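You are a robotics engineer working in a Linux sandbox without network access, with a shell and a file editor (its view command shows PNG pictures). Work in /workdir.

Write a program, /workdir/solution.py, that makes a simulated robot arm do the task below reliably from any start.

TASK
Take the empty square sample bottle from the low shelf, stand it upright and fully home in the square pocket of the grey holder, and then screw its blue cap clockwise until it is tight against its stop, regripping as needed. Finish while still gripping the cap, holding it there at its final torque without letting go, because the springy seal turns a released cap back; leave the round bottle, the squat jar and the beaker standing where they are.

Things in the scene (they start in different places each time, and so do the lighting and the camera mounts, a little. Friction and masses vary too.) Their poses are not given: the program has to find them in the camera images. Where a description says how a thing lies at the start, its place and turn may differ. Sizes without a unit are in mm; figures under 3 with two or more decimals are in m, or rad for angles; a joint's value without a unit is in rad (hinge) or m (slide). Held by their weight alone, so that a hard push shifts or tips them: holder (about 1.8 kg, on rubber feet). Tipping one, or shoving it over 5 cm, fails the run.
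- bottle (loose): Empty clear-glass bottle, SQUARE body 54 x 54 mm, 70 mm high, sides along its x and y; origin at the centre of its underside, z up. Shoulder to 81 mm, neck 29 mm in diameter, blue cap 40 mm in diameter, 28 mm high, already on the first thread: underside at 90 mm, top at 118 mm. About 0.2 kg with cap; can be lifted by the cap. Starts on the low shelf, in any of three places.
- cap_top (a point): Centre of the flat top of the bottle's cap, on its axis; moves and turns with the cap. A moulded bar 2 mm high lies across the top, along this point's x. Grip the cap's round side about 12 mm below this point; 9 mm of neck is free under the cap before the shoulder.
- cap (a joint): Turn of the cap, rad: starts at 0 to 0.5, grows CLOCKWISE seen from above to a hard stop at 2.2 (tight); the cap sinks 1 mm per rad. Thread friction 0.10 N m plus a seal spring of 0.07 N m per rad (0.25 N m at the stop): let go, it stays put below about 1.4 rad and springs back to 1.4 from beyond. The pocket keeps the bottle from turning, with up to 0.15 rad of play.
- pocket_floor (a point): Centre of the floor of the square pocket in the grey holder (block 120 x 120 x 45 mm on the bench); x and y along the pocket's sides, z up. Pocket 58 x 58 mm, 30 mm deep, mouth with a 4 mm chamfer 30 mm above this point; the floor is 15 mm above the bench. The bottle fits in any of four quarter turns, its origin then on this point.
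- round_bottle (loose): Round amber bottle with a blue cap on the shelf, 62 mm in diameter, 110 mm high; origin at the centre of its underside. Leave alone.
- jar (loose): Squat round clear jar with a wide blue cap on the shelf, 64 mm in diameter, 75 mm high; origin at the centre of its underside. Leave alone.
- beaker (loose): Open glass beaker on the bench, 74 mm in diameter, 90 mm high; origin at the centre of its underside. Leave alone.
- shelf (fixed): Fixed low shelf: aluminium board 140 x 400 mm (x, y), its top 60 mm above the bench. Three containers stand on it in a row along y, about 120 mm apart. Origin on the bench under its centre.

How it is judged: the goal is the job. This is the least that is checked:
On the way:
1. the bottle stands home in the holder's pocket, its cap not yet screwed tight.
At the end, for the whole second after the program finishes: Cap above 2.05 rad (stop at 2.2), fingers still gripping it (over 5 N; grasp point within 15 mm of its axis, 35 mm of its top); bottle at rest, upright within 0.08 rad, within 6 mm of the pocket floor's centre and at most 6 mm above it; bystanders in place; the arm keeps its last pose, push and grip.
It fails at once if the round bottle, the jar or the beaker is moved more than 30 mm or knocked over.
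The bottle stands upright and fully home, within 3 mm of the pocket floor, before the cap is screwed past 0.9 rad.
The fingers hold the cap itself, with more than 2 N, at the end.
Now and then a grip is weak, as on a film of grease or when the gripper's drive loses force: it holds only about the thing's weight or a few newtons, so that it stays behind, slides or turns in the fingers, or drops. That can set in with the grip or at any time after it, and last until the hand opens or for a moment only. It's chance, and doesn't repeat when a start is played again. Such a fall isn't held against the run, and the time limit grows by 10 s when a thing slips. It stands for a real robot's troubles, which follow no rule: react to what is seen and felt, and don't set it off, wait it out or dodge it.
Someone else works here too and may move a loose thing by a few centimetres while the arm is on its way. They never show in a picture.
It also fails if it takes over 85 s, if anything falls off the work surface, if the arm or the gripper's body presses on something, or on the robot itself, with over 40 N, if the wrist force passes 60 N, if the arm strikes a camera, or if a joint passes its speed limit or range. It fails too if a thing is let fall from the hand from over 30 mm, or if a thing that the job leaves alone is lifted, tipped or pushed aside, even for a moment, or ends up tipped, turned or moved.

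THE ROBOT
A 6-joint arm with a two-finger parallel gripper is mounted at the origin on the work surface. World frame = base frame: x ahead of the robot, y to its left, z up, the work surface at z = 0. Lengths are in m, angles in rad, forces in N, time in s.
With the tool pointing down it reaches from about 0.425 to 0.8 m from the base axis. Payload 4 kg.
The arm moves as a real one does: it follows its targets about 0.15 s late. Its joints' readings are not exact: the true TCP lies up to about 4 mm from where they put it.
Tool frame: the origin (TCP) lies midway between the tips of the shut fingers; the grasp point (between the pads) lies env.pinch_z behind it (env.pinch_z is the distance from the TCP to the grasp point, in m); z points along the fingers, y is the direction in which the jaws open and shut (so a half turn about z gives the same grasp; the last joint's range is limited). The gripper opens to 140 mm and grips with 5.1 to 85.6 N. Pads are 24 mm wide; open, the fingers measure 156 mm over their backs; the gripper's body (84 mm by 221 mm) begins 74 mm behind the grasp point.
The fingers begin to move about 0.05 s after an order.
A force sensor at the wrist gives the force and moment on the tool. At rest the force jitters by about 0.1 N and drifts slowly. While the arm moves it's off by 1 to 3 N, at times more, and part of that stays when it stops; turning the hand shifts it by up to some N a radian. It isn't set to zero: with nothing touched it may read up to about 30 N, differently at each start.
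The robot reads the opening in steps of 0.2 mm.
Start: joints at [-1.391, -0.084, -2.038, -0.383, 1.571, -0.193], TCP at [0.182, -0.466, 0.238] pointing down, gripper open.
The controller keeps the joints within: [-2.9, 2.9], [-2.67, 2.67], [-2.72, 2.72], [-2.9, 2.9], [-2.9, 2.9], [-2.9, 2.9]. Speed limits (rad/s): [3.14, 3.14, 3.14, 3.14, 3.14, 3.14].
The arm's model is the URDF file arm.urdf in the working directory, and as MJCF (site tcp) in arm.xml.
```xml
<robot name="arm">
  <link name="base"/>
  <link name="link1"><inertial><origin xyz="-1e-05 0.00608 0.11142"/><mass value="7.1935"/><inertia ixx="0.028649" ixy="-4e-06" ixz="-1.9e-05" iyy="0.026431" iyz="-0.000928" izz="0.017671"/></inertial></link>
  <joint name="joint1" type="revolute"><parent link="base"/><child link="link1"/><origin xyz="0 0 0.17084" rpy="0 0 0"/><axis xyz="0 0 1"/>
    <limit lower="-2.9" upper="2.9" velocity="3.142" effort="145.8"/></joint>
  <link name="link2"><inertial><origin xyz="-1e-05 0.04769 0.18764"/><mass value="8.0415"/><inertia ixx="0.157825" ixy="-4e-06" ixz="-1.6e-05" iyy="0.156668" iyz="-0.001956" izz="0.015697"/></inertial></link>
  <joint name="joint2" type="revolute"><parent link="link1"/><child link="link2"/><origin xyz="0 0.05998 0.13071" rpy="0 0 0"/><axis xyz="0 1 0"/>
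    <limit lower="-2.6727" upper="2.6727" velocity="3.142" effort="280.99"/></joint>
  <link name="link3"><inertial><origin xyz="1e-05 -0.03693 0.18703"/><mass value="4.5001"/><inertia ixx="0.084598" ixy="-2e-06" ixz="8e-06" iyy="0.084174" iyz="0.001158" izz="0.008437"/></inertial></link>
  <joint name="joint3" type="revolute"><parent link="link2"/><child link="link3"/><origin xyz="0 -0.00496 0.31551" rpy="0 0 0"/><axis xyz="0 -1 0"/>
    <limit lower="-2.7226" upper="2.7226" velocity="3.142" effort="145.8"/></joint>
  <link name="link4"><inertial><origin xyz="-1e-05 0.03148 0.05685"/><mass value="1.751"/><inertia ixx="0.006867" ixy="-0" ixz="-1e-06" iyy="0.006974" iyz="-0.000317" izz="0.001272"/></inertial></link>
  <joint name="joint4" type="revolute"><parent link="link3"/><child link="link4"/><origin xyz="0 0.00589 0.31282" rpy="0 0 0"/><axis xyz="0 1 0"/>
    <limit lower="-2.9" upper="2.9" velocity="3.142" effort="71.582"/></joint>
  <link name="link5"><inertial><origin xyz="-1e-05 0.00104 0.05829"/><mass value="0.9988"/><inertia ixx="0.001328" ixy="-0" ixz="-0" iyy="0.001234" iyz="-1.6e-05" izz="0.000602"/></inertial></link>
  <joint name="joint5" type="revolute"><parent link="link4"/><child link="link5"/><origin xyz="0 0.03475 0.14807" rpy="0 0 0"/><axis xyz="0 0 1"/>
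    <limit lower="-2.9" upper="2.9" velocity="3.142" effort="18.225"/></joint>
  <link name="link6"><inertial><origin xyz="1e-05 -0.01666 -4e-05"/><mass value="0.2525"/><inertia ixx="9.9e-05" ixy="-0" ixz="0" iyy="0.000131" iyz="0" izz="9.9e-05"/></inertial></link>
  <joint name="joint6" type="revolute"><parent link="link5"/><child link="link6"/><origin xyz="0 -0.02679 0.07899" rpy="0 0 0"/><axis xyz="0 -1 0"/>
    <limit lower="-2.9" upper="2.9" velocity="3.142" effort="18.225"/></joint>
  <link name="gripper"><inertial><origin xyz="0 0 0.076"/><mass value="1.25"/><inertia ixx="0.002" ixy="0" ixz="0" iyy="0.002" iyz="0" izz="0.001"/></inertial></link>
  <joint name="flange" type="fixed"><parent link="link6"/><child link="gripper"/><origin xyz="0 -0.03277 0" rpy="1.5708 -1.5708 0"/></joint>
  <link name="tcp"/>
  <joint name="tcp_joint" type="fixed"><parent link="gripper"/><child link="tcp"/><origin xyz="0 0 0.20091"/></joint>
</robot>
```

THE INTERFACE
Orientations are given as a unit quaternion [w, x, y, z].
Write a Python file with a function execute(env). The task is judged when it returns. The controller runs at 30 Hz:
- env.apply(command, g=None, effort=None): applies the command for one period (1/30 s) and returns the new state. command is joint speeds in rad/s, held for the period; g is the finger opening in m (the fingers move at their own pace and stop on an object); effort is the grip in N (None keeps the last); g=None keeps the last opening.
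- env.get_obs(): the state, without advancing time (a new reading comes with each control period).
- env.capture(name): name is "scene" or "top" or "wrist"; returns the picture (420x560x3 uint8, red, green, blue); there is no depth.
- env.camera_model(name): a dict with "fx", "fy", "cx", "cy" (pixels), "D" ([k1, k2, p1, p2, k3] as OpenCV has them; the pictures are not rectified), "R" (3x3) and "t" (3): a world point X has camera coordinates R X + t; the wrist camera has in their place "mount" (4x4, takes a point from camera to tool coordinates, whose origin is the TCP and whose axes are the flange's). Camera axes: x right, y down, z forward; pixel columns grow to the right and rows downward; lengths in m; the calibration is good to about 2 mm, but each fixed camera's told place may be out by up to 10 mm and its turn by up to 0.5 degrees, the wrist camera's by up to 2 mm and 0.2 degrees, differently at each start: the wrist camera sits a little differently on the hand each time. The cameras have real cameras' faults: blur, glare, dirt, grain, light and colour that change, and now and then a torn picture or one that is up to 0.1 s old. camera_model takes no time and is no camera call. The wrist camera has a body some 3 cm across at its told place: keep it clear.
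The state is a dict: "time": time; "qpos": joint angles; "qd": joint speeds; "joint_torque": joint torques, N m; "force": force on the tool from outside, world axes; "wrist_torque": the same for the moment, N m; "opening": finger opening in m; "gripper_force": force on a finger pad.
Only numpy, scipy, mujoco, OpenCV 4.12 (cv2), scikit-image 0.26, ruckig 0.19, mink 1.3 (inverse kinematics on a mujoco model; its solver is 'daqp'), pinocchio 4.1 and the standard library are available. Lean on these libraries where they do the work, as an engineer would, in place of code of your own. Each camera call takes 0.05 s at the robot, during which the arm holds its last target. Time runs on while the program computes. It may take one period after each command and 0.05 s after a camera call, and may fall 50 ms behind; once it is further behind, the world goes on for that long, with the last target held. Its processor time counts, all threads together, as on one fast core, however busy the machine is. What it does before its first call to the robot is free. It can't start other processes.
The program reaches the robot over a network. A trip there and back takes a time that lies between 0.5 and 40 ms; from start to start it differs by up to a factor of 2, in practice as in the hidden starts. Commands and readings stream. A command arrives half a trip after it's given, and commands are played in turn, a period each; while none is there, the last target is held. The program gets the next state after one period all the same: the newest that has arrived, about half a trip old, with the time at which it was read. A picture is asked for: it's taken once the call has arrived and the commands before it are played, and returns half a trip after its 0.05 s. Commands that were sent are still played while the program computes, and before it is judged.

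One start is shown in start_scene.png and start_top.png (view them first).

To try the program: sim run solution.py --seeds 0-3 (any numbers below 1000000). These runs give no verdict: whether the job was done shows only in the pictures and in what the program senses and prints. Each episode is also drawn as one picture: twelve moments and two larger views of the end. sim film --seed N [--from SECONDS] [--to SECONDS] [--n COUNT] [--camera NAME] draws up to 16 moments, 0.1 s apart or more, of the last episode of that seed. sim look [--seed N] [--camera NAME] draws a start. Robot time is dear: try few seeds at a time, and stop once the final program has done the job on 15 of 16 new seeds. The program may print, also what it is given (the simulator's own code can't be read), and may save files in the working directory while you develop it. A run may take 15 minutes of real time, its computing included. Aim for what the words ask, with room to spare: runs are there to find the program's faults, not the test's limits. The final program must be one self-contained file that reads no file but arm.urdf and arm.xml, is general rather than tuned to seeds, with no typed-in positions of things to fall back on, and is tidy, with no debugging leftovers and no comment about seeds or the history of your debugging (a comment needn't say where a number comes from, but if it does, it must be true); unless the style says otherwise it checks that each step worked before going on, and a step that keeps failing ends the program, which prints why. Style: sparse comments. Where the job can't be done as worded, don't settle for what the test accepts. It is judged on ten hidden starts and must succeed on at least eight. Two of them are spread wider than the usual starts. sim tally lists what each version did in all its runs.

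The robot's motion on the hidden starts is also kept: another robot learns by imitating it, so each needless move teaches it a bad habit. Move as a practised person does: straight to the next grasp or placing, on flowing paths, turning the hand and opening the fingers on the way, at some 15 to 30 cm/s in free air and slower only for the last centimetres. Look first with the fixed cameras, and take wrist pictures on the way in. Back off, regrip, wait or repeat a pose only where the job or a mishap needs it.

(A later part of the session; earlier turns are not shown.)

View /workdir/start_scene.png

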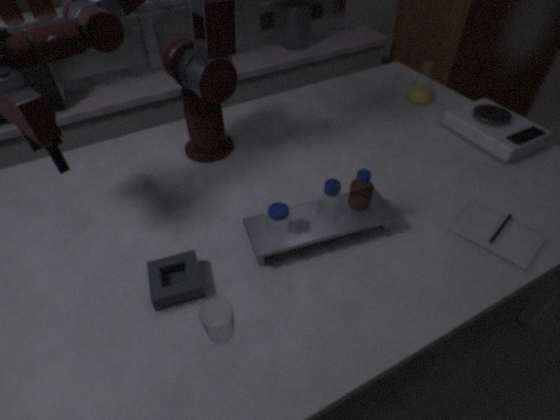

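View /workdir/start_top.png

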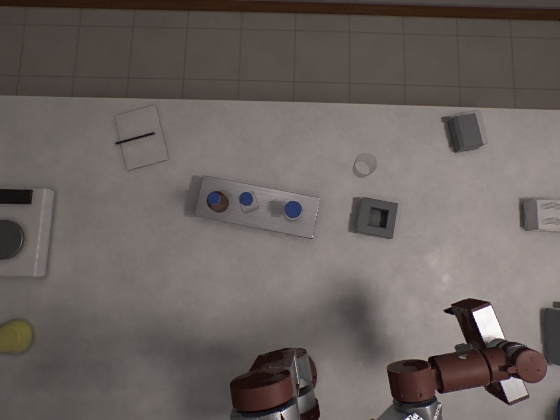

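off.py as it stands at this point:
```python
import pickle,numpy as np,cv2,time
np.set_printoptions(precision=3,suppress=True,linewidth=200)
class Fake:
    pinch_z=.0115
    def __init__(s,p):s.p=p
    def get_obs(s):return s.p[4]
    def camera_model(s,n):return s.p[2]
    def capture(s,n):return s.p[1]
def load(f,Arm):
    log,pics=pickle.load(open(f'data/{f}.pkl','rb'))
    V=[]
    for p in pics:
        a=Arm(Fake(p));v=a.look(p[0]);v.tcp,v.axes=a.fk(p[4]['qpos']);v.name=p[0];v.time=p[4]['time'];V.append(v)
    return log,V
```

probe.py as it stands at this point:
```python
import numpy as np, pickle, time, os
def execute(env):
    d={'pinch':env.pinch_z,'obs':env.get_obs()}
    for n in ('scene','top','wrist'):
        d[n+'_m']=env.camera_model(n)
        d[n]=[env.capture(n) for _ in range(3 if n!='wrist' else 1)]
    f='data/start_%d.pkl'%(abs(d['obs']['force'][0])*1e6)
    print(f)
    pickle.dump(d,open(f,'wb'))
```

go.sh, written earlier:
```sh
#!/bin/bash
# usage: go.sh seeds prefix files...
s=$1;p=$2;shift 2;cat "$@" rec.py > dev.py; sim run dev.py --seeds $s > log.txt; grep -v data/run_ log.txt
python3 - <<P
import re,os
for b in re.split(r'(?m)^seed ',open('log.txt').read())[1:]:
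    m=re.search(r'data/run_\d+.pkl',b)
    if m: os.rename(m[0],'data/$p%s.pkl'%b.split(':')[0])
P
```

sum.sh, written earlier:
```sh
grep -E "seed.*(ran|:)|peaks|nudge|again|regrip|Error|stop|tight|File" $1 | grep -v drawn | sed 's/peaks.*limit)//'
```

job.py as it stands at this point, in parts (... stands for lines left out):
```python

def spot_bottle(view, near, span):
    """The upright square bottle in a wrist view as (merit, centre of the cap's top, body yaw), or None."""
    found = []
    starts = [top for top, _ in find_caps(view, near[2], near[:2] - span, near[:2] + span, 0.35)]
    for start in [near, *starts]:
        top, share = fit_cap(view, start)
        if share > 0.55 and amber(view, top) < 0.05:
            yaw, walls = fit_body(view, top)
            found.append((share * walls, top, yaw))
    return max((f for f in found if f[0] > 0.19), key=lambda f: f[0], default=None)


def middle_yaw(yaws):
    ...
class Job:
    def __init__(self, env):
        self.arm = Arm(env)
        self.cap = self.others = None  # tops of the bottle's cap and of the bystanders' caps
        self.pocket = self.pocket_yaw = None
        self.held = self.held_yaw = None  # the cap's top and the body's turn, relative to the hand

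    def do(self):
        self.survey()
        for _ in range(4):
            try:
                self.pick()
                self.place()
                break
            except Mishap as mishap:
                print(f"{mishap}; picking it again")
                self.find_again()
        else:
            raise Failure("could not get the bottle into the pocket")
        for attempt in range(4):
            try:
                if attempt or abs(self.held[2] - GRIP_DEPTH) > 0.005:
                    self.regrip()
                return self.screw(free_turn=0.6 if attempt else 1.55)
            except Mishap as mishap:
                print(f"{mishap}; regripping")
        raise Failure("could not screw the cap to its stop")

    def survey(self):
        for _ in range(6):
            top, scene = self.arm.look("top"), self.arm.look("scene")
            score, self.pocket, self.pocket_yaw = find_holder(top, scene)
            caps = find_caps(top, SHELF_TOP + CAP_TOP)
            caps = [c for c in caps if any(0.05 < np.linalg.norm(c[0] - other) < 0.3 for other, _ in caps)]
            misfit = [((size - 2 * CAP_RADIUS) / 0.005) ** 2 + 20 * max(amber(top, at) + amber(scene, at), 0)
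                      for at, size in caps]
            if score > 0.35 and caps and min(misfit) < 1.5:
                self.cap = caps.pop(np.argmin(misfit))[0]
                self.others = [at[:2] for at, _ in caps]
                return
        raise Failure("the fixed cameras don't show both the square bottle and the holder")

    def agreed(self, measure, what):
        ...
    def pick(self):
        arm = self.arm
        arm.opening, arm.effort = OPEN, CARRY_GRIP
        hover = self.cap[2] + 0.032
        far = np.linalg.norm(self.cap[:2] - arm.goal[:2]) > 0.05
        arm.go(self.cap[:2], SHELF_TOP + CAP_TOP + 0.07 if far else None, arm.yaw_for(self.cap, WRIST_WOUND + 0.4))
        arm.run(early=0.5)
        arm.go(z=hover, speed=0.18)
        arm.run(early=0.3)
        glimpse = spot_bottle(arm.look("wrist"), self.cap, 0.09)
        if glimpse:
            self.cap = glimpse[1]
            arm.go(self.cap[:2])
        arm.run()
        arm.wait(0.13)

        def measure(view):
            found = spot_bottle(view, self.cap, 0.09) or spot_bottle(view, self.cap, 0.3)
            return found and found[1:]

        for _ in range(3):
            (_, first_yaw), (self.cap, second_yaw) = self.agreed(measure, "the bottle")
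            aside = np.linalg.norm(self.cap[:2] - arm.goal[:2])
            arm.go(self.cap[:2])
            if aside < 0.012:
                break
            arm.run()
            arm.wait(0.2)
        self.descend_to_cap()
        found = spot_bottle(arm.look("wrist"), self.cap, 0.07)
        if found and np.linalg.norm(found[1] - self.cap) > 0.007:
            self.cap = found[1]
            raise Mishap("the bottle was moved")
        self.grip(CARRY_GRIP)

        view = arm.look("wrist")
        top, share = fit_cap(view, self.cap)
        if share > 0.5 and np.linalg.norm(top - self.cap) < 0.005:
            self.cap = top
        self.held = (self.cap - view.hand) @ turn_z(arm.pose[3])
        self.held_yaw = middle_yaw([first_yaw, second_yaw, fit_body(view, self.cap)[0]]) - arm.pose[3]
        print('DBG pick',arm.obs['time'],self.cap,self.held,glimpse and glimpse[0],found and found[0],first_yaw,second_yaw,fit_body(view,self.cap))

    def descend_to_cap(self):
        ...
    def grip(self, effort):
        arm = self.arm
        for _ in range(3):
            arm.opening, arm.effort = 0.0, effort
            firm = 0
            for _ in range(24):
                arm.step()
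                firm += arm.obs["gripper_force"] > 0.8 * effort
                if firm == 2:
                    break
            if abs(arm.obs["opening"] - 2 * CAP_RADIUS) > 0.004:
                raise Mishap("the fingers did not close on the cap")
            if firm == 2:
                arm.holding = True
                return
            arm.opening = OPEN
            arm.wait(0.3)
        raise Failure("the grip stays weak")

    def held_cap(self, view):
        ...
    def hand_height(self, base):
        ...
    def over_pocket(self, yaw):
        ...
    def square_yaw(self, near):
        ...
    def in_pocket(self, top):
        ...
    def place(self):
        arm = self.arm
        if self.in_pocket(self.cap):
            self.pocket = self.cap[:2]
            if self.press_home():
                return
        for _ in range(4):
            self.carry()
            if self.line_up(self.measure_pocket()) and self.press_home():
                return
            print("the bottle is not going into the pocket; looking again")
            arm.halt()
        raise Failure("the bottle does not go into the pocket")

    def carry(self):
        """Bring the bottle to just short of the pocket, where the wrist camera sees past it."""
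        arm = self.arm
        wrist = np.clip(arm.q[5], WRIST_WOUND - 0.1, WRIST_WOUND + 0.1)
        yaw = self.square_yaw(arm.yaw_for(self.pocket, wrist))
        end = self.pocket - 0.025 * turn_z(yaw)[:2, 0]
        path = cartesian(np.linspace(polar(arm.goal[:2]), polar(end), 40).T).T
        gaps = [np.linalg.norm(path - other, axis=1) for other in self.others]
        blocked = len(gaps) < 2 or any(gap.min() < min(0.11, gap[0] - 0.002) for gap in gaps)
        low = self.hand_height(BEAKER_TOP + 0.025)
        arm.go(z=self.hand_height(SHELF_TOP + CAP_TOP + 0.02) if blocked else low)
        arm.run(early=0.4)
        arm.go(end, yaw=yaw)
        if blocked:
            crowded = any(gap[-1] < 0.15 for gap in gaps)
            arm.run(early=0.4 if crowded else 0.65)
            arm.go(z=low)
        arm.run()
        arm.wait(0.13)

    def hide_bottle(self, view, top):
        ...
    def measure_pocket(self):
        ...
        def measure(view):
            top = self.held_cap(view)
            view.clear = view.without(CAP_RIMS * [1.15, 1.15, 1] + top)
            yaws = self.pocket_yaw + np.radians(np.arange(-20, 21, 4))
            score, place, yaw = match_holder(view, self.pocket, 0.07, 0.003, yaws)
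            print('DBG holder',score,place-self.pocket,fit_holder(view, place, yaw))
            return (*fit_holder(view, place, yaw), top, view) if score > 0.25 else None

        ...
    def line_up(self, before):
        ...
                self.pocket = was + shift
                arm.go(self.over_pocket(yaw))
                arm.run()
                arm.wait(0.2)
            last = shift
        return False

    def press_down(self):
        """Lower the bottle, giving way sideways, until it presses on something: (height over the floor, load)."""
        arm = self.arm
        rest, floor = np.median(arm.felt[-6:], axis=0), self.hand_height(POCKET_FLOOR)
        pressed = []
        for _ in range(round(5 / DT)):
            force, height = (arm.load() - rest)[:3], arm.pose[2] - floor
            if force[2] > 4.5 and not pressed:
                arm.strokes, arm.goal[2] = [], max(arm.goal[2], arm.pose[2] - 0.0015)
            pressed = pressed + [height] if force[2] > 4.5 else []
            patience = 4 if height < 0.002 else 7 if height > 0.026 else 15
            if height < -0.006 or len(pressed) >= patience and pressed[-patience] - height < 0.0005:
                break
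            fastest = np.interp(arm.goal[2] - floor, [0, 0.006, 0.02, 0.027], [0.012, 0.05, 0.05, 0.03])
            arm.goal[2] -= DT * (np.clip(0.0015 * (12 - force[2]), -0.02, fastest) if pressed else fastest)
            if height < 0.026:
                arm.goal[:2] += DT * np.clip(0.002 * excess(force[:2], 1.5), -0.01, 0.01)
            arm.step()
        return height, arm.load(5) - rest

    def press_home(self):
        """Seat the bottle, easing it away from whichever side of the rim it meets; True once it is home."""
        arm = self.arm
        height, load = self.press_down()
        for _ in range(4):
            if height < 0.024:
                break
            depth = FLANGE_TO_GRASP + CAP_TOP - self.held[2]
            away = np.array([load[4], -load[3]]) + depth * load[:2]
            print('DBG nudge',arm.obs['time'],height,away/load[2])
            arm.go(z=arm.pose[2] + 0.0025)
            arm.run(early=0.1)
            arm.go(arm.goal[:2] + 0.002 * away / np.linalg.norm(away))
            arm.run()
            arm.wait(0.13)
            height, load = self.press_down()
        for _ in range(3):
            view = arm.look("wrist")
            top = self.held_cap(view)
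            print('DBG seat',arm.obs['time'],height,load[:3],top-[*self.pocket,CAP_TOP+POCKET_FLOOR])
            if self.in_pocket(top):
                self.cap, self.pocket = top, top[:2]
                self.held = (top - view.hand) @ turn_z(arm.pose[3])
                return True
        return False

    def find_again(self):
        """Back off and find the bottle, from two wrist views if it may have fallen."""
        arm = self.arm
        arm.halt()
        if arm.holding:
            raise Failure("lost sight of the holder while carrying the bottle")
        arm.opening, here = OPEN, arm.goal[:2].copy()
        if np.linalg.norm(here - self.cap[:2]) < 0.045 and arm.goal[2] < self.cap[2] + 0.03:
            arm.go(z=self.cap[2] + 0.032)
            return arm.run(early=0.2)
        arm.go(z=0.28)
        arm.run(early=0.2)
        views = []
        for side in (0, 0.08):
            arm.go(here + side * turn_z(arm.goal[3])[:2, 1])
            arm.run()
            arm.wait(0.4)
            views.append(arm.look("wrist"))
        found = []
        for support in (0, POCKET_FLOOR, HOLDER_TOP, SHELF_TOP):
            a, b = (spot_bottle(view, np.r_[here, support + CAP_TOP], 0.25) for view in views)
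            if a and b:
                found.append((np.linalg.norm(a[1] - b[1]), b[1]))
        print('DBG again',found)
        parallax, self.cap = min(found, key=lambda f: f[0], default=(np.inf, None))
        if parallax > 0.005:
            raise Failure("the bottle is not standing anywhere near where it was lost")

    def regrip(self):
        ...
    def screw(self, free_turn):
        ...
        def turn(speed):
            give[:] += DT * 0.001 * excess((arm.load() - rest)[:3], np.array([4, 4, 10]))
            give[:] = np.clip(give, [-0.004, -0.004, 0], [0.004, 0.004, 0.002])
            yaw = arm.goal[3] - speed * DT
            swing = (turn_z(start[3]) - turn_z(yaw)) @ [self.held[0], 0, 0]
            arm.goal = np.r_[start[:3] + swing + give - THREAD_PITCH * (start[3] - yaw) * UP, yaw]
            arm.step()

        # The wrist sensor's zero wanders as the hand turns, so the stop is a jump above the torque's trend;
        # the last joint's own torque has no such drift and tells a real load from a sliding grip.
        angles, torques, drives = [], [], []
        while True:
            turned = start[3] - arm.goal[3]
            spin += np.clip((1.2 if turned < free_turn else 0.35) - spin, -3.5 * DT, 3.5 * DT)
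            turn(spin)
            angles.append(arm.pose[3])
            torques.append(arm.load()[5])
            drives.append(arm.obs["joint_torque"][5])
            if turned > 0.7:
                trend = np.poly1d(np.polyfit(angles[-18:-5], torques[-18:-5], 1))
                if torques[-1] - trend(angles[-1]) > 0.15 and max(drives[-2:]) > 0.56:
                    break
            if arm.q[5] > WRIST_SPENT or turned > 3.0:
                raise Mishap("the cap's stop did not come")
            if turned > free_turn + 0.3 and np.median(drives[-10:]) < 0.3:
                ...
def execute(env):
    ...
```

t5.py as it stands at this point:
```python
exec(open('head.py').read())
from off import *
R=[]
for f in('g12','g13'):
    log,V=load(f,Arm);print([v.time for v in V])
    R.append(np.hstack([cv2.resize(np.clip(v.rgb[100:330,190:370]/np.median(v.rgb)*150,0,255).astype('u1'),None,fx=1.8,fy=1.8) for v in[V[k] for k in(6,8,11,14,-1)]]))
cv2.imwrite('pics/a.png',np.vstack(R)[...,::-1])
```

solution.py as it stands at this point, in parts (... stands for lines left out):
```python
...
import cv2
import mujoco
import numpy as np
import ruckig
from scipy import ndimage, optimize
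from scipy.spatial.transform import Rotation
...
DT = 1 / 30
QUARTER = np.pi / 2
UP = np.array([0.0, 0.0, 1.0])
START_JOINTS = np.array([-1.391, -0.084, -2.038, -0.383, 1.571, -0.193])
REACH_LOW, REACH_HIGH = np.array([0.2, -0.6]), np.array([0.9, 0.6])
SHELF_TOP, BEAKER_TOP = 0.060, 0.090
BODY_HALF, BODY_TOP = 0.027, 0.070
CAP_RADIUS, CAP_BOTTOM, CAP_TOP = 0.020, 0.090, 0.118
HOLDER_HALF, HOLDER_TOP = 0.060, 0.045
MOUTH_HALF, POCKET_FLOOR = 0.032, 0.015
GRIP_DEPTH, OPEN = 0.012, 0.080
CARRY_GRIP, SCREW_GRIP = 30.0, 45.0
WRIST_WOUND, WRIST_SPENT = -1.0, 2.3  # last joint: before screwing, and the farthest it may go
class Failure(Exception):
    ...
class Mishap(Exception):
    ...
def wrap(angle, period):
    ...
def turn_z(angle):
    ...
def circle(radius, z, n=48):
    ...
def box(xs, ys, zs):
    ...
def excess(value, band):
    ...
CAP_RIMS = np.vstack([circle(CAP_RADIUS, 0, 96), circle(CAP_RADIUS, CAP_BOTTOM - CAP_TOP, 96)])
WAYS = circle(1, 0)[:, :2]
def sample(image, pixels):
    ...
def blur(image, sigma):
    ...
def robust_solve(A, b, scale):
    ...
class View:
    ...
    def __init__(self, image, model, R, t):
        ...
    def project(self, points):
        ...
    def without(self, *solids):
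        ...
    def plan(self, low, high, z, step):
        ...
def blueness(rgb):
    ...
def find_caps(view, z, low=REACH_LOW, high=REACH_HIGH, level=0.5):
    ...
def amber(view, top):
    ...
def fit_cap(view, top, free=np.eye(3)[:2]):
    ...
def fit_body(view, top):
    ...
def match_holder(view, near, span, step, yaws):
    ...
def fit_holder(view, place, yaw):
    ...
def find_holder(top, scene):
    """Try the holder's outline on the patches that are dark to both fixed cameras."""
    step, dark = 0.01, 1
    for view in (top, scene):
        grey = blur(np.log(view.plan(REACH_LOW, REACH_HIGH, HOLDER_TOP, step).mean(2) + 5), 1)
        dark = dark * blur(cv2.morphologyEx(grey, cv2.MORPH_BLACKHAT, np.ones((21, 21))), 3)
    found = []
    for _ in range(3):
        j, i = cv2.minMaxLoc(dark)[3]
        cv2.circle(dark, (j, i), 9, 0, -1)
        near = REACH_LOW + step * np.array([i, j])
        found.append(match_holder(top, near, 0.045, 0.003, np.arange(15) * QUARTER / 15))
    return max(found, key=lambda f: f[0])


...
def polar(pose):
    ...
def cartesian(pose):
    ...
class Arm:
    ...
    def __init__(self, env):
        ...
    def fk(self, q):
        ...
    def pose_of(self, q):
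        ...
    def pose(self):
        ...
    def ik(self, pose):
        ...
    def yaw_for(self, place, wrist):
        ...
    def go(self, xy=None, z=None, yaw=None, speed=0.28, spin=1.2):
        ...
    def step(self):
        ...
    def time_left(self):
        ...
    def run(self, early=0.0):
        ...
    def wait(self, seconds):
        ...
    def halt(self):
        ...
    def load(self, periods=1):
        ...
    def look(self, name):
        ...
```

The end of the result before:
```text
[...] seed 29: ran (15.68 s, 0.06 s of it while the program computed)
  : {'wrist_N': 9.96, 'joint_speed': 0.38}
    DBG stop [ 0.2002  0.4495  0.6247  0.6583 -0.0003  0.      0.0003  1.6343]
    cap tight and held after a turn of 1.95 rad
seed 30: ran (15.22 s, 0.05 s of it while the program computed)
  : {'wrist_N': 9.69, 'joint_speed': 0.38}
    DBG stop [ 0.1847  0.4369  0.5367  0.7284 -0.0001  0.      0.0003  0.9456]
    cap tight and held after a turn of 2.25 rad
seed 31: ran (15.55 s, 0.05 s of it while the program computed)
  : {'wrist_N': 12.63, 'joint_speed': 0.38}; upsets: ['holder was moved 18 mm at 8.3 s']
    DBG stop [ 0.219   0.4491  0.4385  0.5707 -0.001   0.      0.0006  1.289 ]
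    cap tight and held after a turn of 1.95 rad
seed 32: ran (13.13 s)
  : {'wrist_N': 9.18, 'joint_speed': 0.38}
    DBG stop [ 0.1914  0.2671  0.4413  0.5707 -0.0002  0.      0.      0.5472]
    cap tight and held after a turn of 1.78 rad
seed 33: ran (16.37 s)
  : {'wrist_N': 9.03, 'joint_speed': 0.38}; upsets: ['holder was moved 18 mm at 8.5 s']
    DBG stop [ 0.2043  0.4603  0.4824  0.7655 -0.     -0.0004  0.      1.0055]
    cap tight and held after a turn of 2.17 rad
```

```bash
cd /workdir; sed -i 's/np.median(drives\[-10:\]) < 0.3:/np.percentile(drives[-10:], 80) < 0.32:/' job.py
cat > inj.py <<'E'

_ex0=execute
def execute(env):
    import sys
    global AIM_TRIM
    if MODE=='aim':
        a=env.get_obs()['force'][0]*100;AIM_TRIM=AIM_TRIM+.004*np.array([np.cos(a),np.sin(a),0]);print('aim',np.cos(a),np.sin(a));return _ex0(env)
    fn,at,dur={'stay':('carry',0,20),'drop':('carry',42,8),'drop2':('line_up',2,8),'mouth':('press_down',22,999),'screw':('screw',25,999),'blip':('screw',46,10),'slide':('carry',35,1)}[MODE]
    class W:
        n=0;left=0
        def __getattr__(s,k):return getattr(env,k)
        def apply(s,c,g=None,effort=None):
            f=sys._getframe();names=[]
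            while f:names.append(f.f_code.co_name);f=f.f_back
            if fn in names:
                if s.n==at:s.left=dur;print('inject again',MODE,env.get_obs()['time'])
                s.n+=1
            if g:s.left=0
            if s.left>0:
                s.left-=1;o=dict(env.apply(c,.042,effort));o['gripper_force']=effort;return o
            return env.apply(c,g,effort)
    _ex0(W())
E
cat > inj.sh <<'E'
echo "MODE='$1'" > mode.py; ./go.sh $2 j head.py job.py mode.py inj.py > o_$1.txt; sh sum.sh o_$1.txt; grep drawn o_$1.txt
E
sh inj.sh stay 34; sh inj.sh mouth 35; sh inj.sh screw 36; sh inj.sh blip 29; sh inj.sh slide 37; sh inj.sh aim 38-40; sh inj.sh drop 41-44; sh inj.sh drop2 45-46
```

```text
seed 34: ran (19.48 s, 0.23 s of it while the program computed)
  : {'wrist_N': 10.46, 'joint_speed': 0.38}
    inject again stay 4.55
    the bottle slipped out of the fingers; picking it again
    DBG again [(0.004222553619453127, array([0.4358, 0.1237, 0.163 ])), (0.000568721209356142, array([0.4358, 0.1282, 0.178 ]))]
    DBG stop [0.2119 0.4151 0.6295 0.5718 0.     0.0009 0.0003 0.2169]
    cap tight and held after a turn of 1.91 rad
seed 34 drawn, picture: /workdir/pics/film_67_34.png
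seed 35: ran (17.65 s, 0.05 s of it while the program computed)
  : {'wrist_N': 5.49, 'joint_speed': 0.38}; upsets: ['holder was moved 22 mm at 1.0 s']
    inject again mouth 10.4
    DBG stop [0.2347 0.4423 0.5064 0.7396 0.     0.     0.     1.4984]
    cap tight and held after a turn of 2.17 rad
seed 35 drawn, picture: /workdir/pics/film_68_35.png
seed 36: ran (19.47 s, 0.05 s of it while the program computed)
  : {'wrist_N': 11.07, 'joint_speed': 0.48}
    inject again screw 11.6083
    the fingers slide round the cap; regripping
    DBG stop [ 0.2252  0.4544  0.5028  0.6515 -0.0005  0.      0.      1.0698]
    cap tight and held after a turn of 1.45 rad
seed 36 drawn, picture: /workdir/pics/film_69_36.png
seed 29: ran (18.69 s)
  : {'wrist_N': 7.75, 'joint_speed': 0.51}
    inject again blip 12.4917
    the fingers slide round the cap; regripping
    DBG stop [ 0.1679  0.2803  0.4677  0.6633  0.     -0.      0.      0.453 ]
    cap tight and held after a turn of 0.83 rad
seed 29 drawn, picture: /workdir/pics/film_70_29.png
seed 37: ran (15.86 s, 0.06 s of it while the program computed)
  : {'wrist_N': 8.43, 'joint_speed': 0.38}
    inject again slide 5.625
    DBG stop [0.2296 0.4358 0.4534 0.631  0.     0.     0.     0.6627]
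    cap tight and held after a turn of 2.30 rad
seed 37 drawn, picture: /workdir/pics/film_71_37.png
seed 38: ran (16.66 s, 0.06 s of it while the program computed)
  : {'wrist_N': 9.69, 'joint_speed': 0.38}; upsets: ['holder was moved 34 mm at 0.8 s']
    DBG nudge 10.175 0.02859790551537983 [-0.0117 -0.0277]
    DBG stop [0.2056 0.442  0.5795 0.7176 0.0005 0.0001 0.     0.853 ]
    cap tight and held after a turn of 2.01 rad
seed 39: ran (2.02 s, 0.11 s of it while the program computed)
  : {'wrist_N': 0.11, 'joint_speed': 0.0}
    stopped: the fixed cameras don't show both the square bottle and the holder
seed 40: ran (15.29 s, 0.06 s of it while the program computed)
  : {'wrist_N': 10.84, 'joint_speed': 0.38}
    DBG nudge 8.3417 0.02945112712405093 [0.0037 0.0095]
    DBG stop [ 0.2049  0.4454  0.5232  0.751  -0.0006  0.      0.0008  1.4506]
    cap tight and held after a turn of 2.08 rad
seed 38 drawn, picture: /workdir/pics/film_74_38.png
seed 40 drawn, picture: /workdir/pics/film_74_40.png
seed 41: ran (10.89 s, 0.26 s of it while the program computed)
  : {'wrist_N': 8.49, 'joint_speed': 0.23}; upsets: ['holder was moved 15 mm at 1.5 s']
    inject again drop 6.7583
    the bottle slipped out of the fingers; picking it again
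    DBG again []
    stopped: the bottle is not standing anywhere near where it was lost
seed 42: ran (10.68 s, 0.19 s of it while the program computed)
  : {'wrist_N': 8.97, 'joint_speed': 0.24}
    inject again drop 6.6167
    the bottle slipped out of the fingers; picking it again
    DBG again []
    stopped: the bottle is not standing anywhere near where it was lost
seed 43: ran (10.19 s, 0.2 s of it while the program computed)
  : {'wrist_N': 8.53, 'joint_speed': 0.27}
    inject again drop 6.1083
    the bottle slipped out of the fingers; picking it again
    DBG again []
    stopped: the bottle is not standing anywhere near where it was lost
seed 44: ran (10.8 s, 0.23 s of it while the program computed)
  : {'wrist_N': 8.65, 'joint_speed': 0.23}
    inject again drop 6.6917
    the bottle slipped out of the fingers; picking it again
    DBG again []
    stopped: the bottle is not standing anywhere near where it was lost
seed 41 drawn, picture: /workdir/pics/film_78_41.png
seed 42 drawn, picture: /workdir/pics/film_78_42.png
seed 43 drawn, picture: /workdir/pics/film_78_43.png
seed 44 drawn, picture: /workdir/pics/film_78_44.png
seed 45: ran (11.78 s, 0.12 s of it while the program computed)
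  : {'wrist_N': 5.38, 'joint_speed': 0.24}
    inject again drop2 7.4917
    the bottle slipped out of the fingers; picking it again
    DBG again []
    stopped: the bottle is not standing anywhere near where it was lost
seed 46: ran (12.22 s, 0.08 s of it while the program computed)
  : {'wrist_N': 4.88, 'joint_speed': 0.27}
    inject again drop2 8.0
    the bottle slipped out of the fingers; picking it again
    DBG again []
    stopped: the bottle is not standing anywhere near where it was lost
seed 45 drawn, picture: /workdir/pics/film_80_45.png
seed 46 drawn, picture: /workdir/pics/film_80_46.png
```

```bash
cd /workdir; cat > t9.py <<'E'
exec(open('head.py').read()+open('job.py').read())
from off import *
log,V=load('j39',Arm)
for t,s in zip(V[:6:2],V[1::2]):print(find_holder(t,s),[(c.round(2),round(d*1e3),round(float(amber(t,c)),2),round(float(amber(s,c)),2)) for c,d in find_caps(t,.178)])
N=lambda v:np.clip(v.rgb/np.median(v.rgb)*140,0,255).astype('u1')[...,::-1]
R=[N(V[0]),N(V[1]),N(V[2])]+[N(load(f'j{s}',Arm)[1][-2]) for s in range(41,47)]
cv2.imwrite('pics/a.png',np.vstack([np.hstack(R[i:i+3]) for i in(0,3,6)]))
E
python3 t9.py
```

View /workdir/pics/a.png

```text
(np.float32(0.3177872), array([ 0.446, -0.101]), np.float64(0.41887902047863906)) [(array([0.51, 0.07, 0.18]), 45, -0.02, -0.02), (array([0.54, 0.21, 0.18]), 51, -0.02, -0.03), (array([0.54, 0.33, 0.18]), 37, 0.09, 0.09)]
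(np.float32(0.32250443), array([ 0.446, -0.101]), np.float64(0.41887902047863906)) [(array([0.51, 0.07, 0.18]), 46, -0.02, -0.02), (array([0.54, 0.21, 0.18]), 51, -0.02, -0.03), (array([0.54, 0.33, 0.18]), 37, 0.09, 0.1)]
(np.float32(0.32225323), array([ 0.446, -0.101]), np.float64(0.41887902047863906)) [(array([0.51, 0.07, 0.18]), 46, -0.02, -0.03), (array([0.54, 0.21, 0.18]), 51, -0.02, -0.03), (array([0.54, 0.33, 0.18]), 37, 0.09, 0.1)]
```

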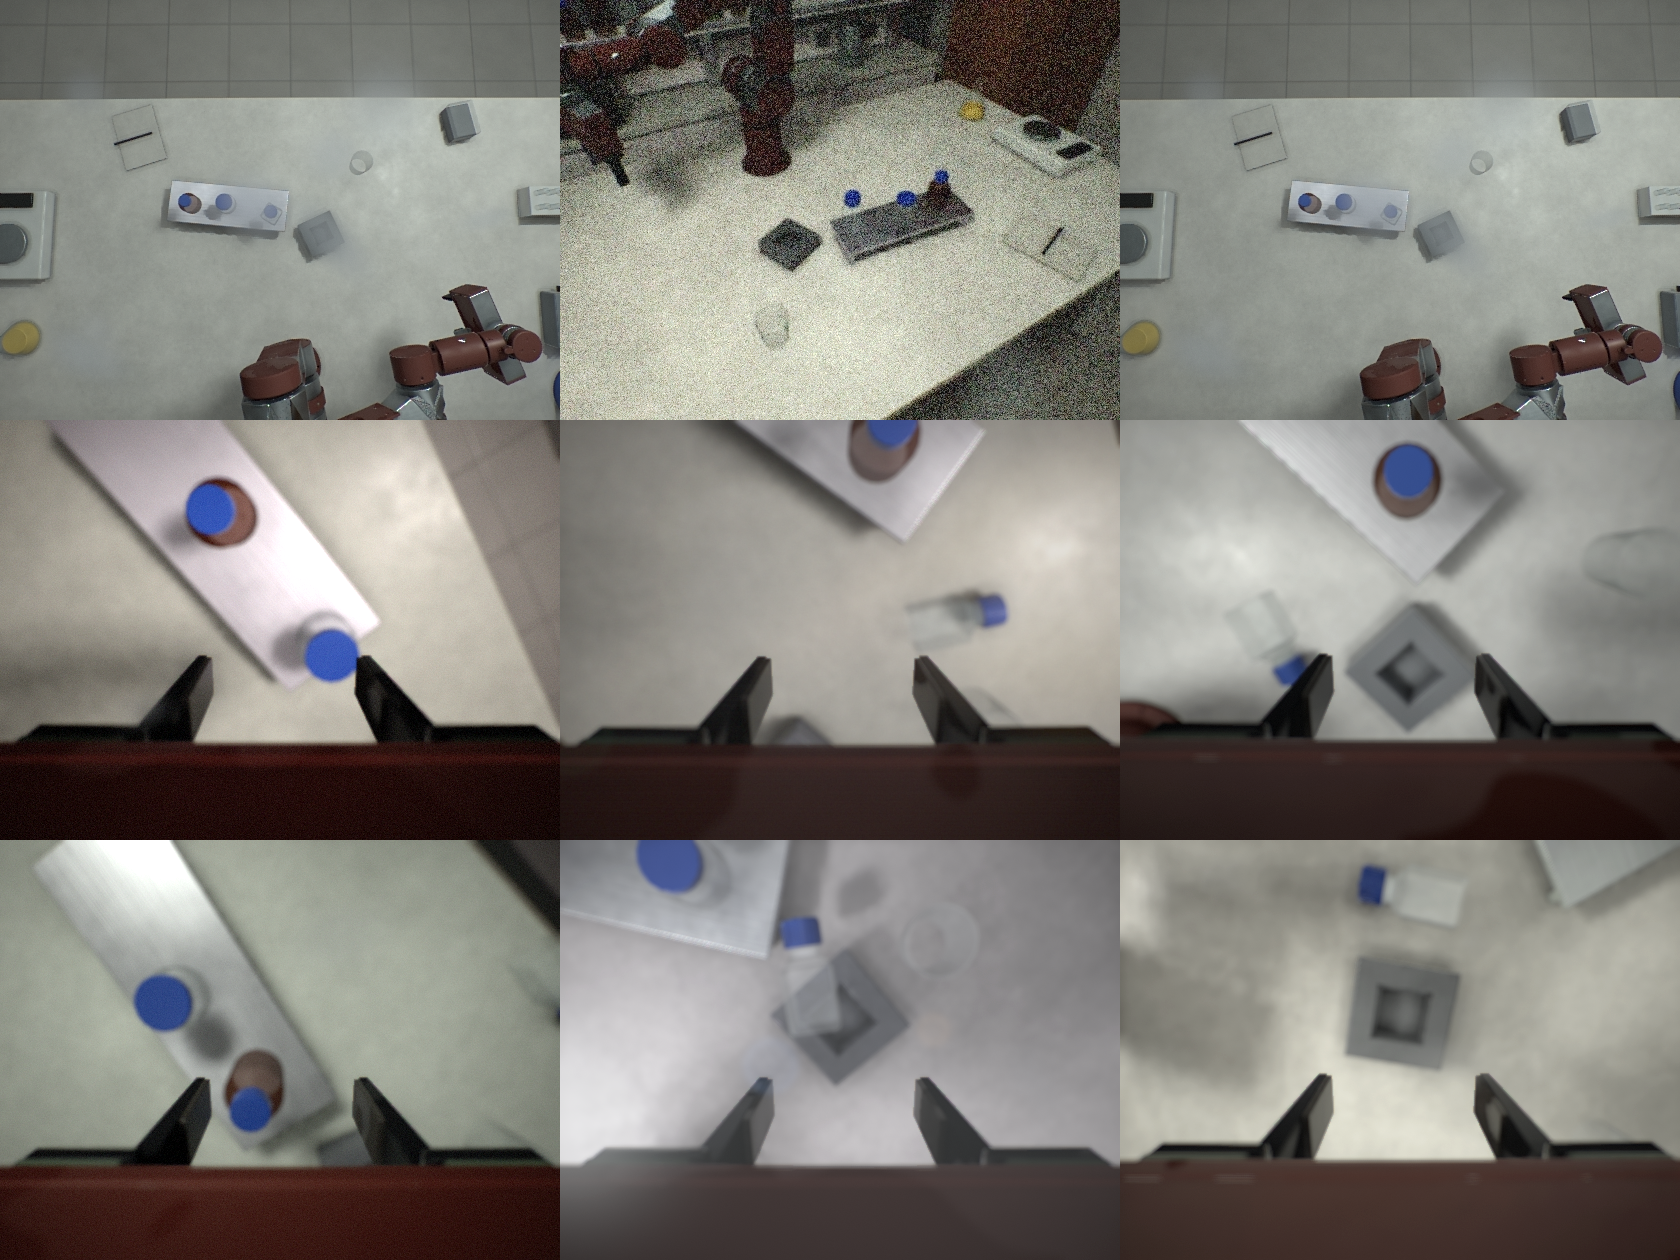

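```bash
cd /workdir; sed -i 's/range(3 if n!=.wrist. else 1)/range(1)/' probe.py; sim run probe.py --seeds 100-159 > log.txt; python3 - <<'E'
import re,os
for s,f in re.findall(r'seed (\d+):.*?(data/start_\d+.pkl)',open('log.txt').read(),re.S): os.rename(f,f'data/s{s}.pkl')
s=open('head.py').read()
s=s.replace('''    for _ in range(3):
        j, i = cv2.minMaxLoc(dark)[3]
''','''    dark = np.sqrt(dark / dark.max())
    for _ in range(3):
        _, darkness, _, (j, i) = cv2.minMaxLoc(dark)
''').replace('''        found.append(match_holder(top, near, 0.045, 0.003, np.arange(15) * QUARTER / 15))
''','''        score, place, yaw = match_holder(top, near, 0.045, 0.003, np.arange(15) * QUARTER / 15)
        found.append((score * darkness, place, yaw))
    print('DBG holders',[round(float(f[0]),2) for f in found],end=' ')
''')
open('head.py','w').write(s)
s=open('job.py').read()
s=s.replace('''
def spot_bottle(view, near, span):''','''
def find_bottle(top, scene):
    """Every cap on the shelf as (misfit, centre of its top), the likeliest square bottle first."""
    tall = SHELF_TOP + CAP_TOP
    above, aside = find_caps(top, tall), find_caps(scene, tall - 0.012)
    caps = []
    for at, size in above:
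        # The two cameras agree on a cap's place only if it is as high as assumed; the jar's is lower.
        parallax = min([np.linalg.norm((at - other)[:2]) for other, _ in aside] + [0.045])
        caps.append((min(((size - 2 * CAP_RADIUS) / 0.008) ** 2, 1.5) + (parallax / 0.04) ** 2, at))
    for at, _ in aside:
        if all(np.linalg.norm(at - other) > 0.075 for other, _ in above):
            caps.append((1.6, np.r_[at[:2], tall]))
    caps = [(misfit + 20 * max(amber(top, at) + amber(scene, at), 0), at) for misfit, at in caps
            if any(0.05 < np.linalg.norm(at - other) < 0.19 for _, other in caps)]
    return sorted(caps, key=lambda c: c[0])


def spot_bottle(view, near, span, least=0.19):''').replace('if f[0] > 0.19','if f[0] > least')
a,b=s.index('            caps = find_caps(top, SHELF'),s.index('        raise Failure("the fixed')
s=s[:a]+'''            caps = find_bottle(top, scene)
            if score > 0.15 and caps and caps[0][0] < 2:
                self.caps = [at for _, at in caps]
                self.cap = self.caps[0]
                return
'''+s[b:]
s=s.replace("self.cap = self.others = None  # tops of the bottle's cap and of the bystanders' caps","self.cap = self.caps = None  # top of the bottle's cap; tops of all caps as first seen")
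s=s.replace('''        gaps = [np.linalg.norm(path - other, axis=1) for other in self.others]
''','''        gaps = [np.linalg.norm(path - at[:2], axis=1) for at in self.caps if np.linalg.norm(at - self.cap) > 0.05]
''')
s=s.replace('''            found = spot_bottle(view, self.cap, 0.09) or spot_bottle(view, self.cap, 0.3)
            return found and found[1:]
''','''            for span, least in ((0.09, 0.19), (0.3, 0.3), (0.05, 0.06)):
                found = spot_bottle(view, self.cap, span, least)
                if found:
                    return found[1:]
''').replace('if score > 0.25 else','if score > 0.15 else')
s=s.replace('''        for _ in range(4):
            try:
                self.pick()''','''        for attempt in range(4):
            try:
                self.pick()''').replace('self.find_again()','self.find_again(search=attempt > 0)').replace('def find_again(self):','def find_again(self, search):')
s=s.replace('if np.linalg.norm(here - self.cap[:2]) < 0.045 and arm.goal[2] < self.cap[2] + 0.03:','if not search and np.linalg.norm(here - self.cap[:2]) < 0.045 and arm.goal[2] < self.cap[2] + 0.06:')
open('job.py','w').write(s)
E
cat > t9.py <<'E'
exec(open('head.py').read()+open('job.py').read())
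from off import *
import glob
for f in sorted(glob.glob('data/s*.pkl'))+['data/j39.pkl']:
    if '/j' in f:t,s=load('j39',Arm)[1][:2]
    else:
        D=pickle.load(open(f,'rb'));t,s=[View(D[n][0],D[n+'_m'],D[n+'_m']['R'],D[n+'_m']['t']) for n in('top','scene')]
    h=find_holder(t,s);c=find_bottle(t,s);print(f[5:-4],h[1].round(2),c[0][1][:2].round(2),[round(float(m),1) for m,_ in c])
E
python3 t9.py | cut -c13-; cat > sw.py <<'E'
def execute(env):
    a=Arm(env)
    for w in(2.4,-2.4):
        a.go(yaw=a.yaw_for(a.goal,w),spin=1.6);a.run();a.wait(.4);print(a.obs['qpos'][5],a.obs['joint_torque'][5])
E
./go.sh 1 k head.py sw.py
```

```text
[0.63, 0.08, 0.05] s0 [ 0.39 -0.19] [0.61 0.08] [0.3, 1.7, 1.8]
[0.66, 0.26, 0.07] s1 [ 0.51 -0.21] [0.56 0.15] [0.3, 2.8, 6.5]
[0.55, 0.05, 0.09] s10 [ 0.47 -0.21] [0.51 0.01] [0.1, 2.5, 3.9]
[0.65, 0.11, 0.07] s100 [ 0.41 -0.15] [0.48 0.12] [0.3, 2.8, 4.0]
[0.65, 0.15, 0.1] s101 [ 0.51 -0.22] [0.54 0.29] [0.0, 2.8, 7.8]
[0.21, 0.61, 0.14] s102 [ 0.44 -0.28] [0.6  0.23] [1.3, 2.8, 3.6]
[0.73, 0.07, 0.08] s103 [ 0.5  -0.14] [0.59 0.14] [0.5, 2.7, 5.1]
[0.63, 0.24, 0.09] s104 [ 0.44 -0.16] [0.54 0.02] [0.2, 2.5, 4.8]
[0.68, 0.06, 0.06] s105 [ 0.48 -0.15] [0.52 0.38] [0.5, 1.9, 3.6]
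[0.66, 0.07, 0.05] s106 [ 0.42 -0.1 ] [0.58 0.13] [0.1, 2.2, 4.4]
[0.61, 0.1, 0.08] s107 [ 0.37 -0.39] [0.59 0.1 ] [0.3, 2.5, 4.9]
[0.66, 0.03, 0.04] s108 [ 0.4  -0.23] [0.69 0.17] [0.1, 2.3, 4.2]
[0.57, 0.19, 0.04] s109 [ 0.44 -0.26] [0.65 0.16] [0.5, 2.7, 6.9]
[0.48, 0.15, 0.02] s11 [ 0.58 -0.22] [0.59 0.22] [0.1, 2.8, 5.6]
[0.25, 0.5, 0.12] s110 [ 0.45 -0.22] [0.48 0.12] [0.8, 1.6, 2.8, 6.8]
[0.56, 0.17, 0.07] s111 [ 0.54 -0.26] [0.56 0.4 ] [0.2, 1.6, 2.2, 5.9]
[0.62, 0.15, 0.06] s112 [ 0.41 -0.1 ] [0.55 0.11] [0.2, 2.8, 7.0]
[0.65, 0.11, 0.08] s113 [ 0.62 -0.18] [0.63 0.32] [0.2, 1.8, 6.7]
[0.66, 0.29, 0.13] s114 [ 0.39 -0.36] [ 0.52 -0.06] [0.3, 2.3, 3.7]
[0.61, 0.07, 0.06] s115 [ 0.39 -0.21] [0.46 0.34] [0.4, 2.8, 6.4]
[0.5, 0.07, 0.15] s116 [ 0.52 -0.27] [0.49 0.44] [0.1, 2.8, 5.2]
[0.63, 0.35, 0.2] s117 [ 0.51 -0.32] [0.64 0.15] [0.1, 2.8, 8.8]
[0.65, 0.16, 0.09] s118 [ 0.45 -0.08] [0.62 0.28] [0.1, 2.8, 5.2]
[0.6, 0.04, 0.07] s119 [ 0.47 -0.35] [0.51 0.14] [0.2, 2.7, 5.8]
[0.71, 0.23, 0.13] s12 [ 0.57 -0.32] [0.5  0.32] [0.3, 2.3, 8.4]
[0.53, 0.16, 0.07] s120 [ 0.48 -0.33] [ 0.62 -0.07] [0.0, 2.7, 9.0]
[0.62, 0.05, 0.02] s121 [ 0.55 -0.25] [0.6  0.22] [0.3, 2.3, 4.0]
[0.69, 0.14, 0.08] s122 [ 0.39 -0.25] [0.59 0.23] [0.2, 2.7, 5.1]
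[0.54, 0.12, 0.1] s123 [ 0.57 -0.11] [0.66 0.21] [0.0, 1.7, 2.4]
[0.65, 0.16, 0.13] s124 [ 0.59 -0.17] [0.61 0.31] [0.6, 1.5, 3.4]
[0.53, 0.08, 0.02] s125 [ 0.47 -0.16] [0.55 0.42] [0.2, 2.8, 4.6]
[0.69, 0.16, 0.09] s126 [ 0.53 -0.1 ] [0.55 0.06] [0.3, 2.4, 7.9]
[0.6, 0.13, 0.07] s127 [ 0.51 -0.24] [ 0.5  -0.04] [0.1, 2.3, 3.0]
[0.6, 0.15, 0.12] s128 [ 0.36 -0.27] [0.53 0.3 ] [0.1, 2.5, 7.0]
[0.57, 0.07, 0.14] s129 [ 0.4  -0.37] [0.49 0.15] [0.1, 2.8, 8.0]
[0.63, 0.07, 0.14] s13 [ 0.52 -0.32] [0.6  0.28] [0.1, 2.7, 3.2]
[0.65, 0.08, 0.11] s130 [ 0.4  -0.17] [0.47 0.12] [0.2, 2.5, 3.9]
[0.66, 0.07, 0.07] s131 [ 0.47 -0.18] [0.65 0.11] [0.1, 2.8, 5.7]
[0.61, 0.08, 0.04] s132 [ 0.49 -0.3 ] [0.68 0.14] [0.1, 1.6, 7.0]
[0.71, 0.08, 0.09] s133 [ 0.42 -0.25] [0.67 0.1 ] [0.0, 2.7, 4.2]
[0.62, 0.21, 0.05] s134 [ 0.36 -0.32] [0.59 0.25] [0.1, 2.8, 8.8]
[0.66, 0.09, 0.15] s135 [ 0.56 -0.31] [0.49 0.35] [0.3, 2.7, 4.7]
[0.48, 0.1, 0.1] s136 [ 0.53 -0.24] [0.57 0.03] [0.2, 2.7, 4.4]
[0.63, 0.06, 0.03] s137 [ 0.39 -0.2 ] [0.47 0.31] [0.0, 2.8, 5.3]
[0.61, 0.19, 0.06] s138 [ 0.44 -0.21] [0.46 0.07] [0.1, 2.3, 3.1]
[0.55, 0.04, 0.19] s139 [ 0.56 -0.31] [0.6  0.29] [0.2, 1.7, 7.1]
[0.59, 0.15, 0.03] s14 [ 0.57 -0.32] [0.65 0.19] [0.0, 2.7, 9.7]
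[0.63, 0.12, 0.14] s140 [ 0.53 -0.21] [0.54 0.32] [1.3, 2.8, 7.4]
[0.63, 0.18, 0.02] s141 [ 0.44 -0.07] [0.41 0.38] [0.1, 2.8, 3.4]
[0.71, 0.01, 0.07] s142 [ 0.51 -0.25] [0.57 0.23] [0.1, 2.7, 2.8]
[0.68, 0.2, 0.13] s143 [ 0.44 -0.17] [0.51 0.39] [0.2, 2.8, 3.6]
[0.49, 0.09, 0.08] s144 [ 0.35 -0.24] [0.56 0.2 ] [0.5, 2.5, 3.5]
[0.63, 0.17, 0.14] s145 [ 0.44 -0.11] [ 0.64 -0.07] [0.1, 1.6, 2.8, 4.3]
[0.56, 0.05, 0.21] s146 [ 0.46 -0.24] [0.47 0.28] [0.1, 2.3, 7.6]
[0.69, 0.17, 0.09] s147 [ 0.39 -0.2 ] [0.6  0.27] [0.1, 2.4, 5.8]
[0.55, 0.16, 0.13] s148 [ 0.4  -0.29] [0.51 0.37] [0.1, 2.8, 9.3]
[0.59, 0.29, 0.12] s149 [ 0.56 -0.25] [0.55 0.07] [0.4, 2.5, 4.6]
[0.69, 0.23, 0.13] s15 [ 0.41 -0.18] [0.49 0.15] [0.1, 2.8, 3.3]
[0.6, 0.1, 0.08] s150 [ 0.45 -0.08] [0.45 0.38] [0.2, 2.8, 5.0]
[0.69, 0.06, 0.09] s151 [ 0.51 -0.18] [ 0.69 -0.04] [0.1, 2.8, 6.6]
[0.66, 0.08, 0.13] s152 [ 0.55 -0.35] [0.52 0.21] [0.4, 2.8, 8.1]
[0.6, 0.09, 0.08] s153 [ 0.52 -0.17] [0.5  0.38] [0.4, 2.8, 3.3]
[0.64, 0.06, 0.11] s154 [ 0.46 -0.16] [0.48 0.39] [0.3, 2.5, 5.5]
[0.63, 0.06, 0.08] s155 [ 0.38 -0.2 ] [0.5 0. ] [0.2, 2.4, 7.7]
[0.64, 0.24, 0.1] s156 [ 0.39 -0.3 ] [ 0.53 -0.12] [0.1, 2.3, 5.3]
[0.67, 0.06, 0.05] s157 [ 0.6  -0.28] [0.48 0.29] [0.2, 2.3, 4.0]
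[0.58, 0.01, 0.07] s158 [ 0.6  -0.07] [0.6  0.27] [0.1, 2.4, 3.4]
[0.62, 0.31, 0.07] s159 [ 0.55 -0.16] [0.49 0.04] [0.0, 2.7, 11.0]
[0.63, 0.29, 0.16] s16 [ 0.47 -0.36] [0.59 0.09] [0.3, 2.6, 6.6]
[0.67, 0.14, 0.07] s17 [ 0.48 -0.34] [0.65 0.24] [0.2, 2.8, 5.1]
[0.66, 0.27, 0.13] s18 [ 0.46 -0.1 ] [0.53 0.27] [0.1, 2.5, 6.7]
[0.62, 0.12, 0.11] s19 [ 0.55 -0.18] [0.58 0.16] [0.1, 2.3, 5.1]
[0.68, 0.18, 0.06] s2 [ 0.58 -0.19] [0.54 0.15] [0.2, 2.0, 6.0]
[0.64, 0.06, 0.15] s20 [ 0.46 -0.2 ] [ 0.42 -0.  ] [0.0, 2.8, 4.6]
[0.69, 0.06, 0.08] s21 [ 0.45 -0.12] [0.66 0.28] [0.2, 1.7, 1.9, 2.8, 3.1]
[0.57, 0.09, 0.07] s22 [ 0.44 -0.25] [0.56 0.05] [0.1, 2.3, 5.6]
[0.65, 0.21, 0.16] s23 [ 0.52 -0.12] [0.58 0.39] [0.1, 2.2, 6.8]
[0.66, 0.23, 0.09] s3 [ 0.52 -0.24] [0.65 0.22] [0.1, 2.8, 7.0]
[0.63, 0.1, 0.09] s4 [ 0.6  -0.24] [0.51 0.19] [0.2, 2.2, 7.5]
[0.71, 0.12, 0.02] s5 [ 0.47 -0.2 ] [0.43 0.16] [0.0, 2.8, 3.8]
[0.71, 0.29, 0.12] s6 [ 0.54 -0.2 ] [0.53 0.05] [0.1, 2.6, 5.6]
[0.63, 0.04, 0.04] s7 [ 0.45 -0.26] [0.62 0.26] [0.1, 2.3, 3.8]
[0.54, 0.09, 0.16] s8 [ 0.38 -0.24] [0.47 0.  ] [0.2, 2.5, 8.0]
[0.55, 0.08, 0.19] s9 [ 0.49 -0.17] [0.5  0.16] [0.2, 2.1, 5.9]
[0.28, 0.3, 0.1] j39 [ 0.45 -0.1 ] [0.51 0.07] [0.5, 2.8, 4.1]
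seed 1: ran (7.8 s)
  peaks (forces smoothed over 0.04 s; joint_speed as a share of its limit): {'wrist_N': 0.5, 'joint_speed': 0.51}
  printed:
    2.40026570969566 0.23027790595256614
    -2.399153916236686 -0.17007576200456456
seed 1 drawn, picture: /workdir/pics/film_141_1.png
1 run
```

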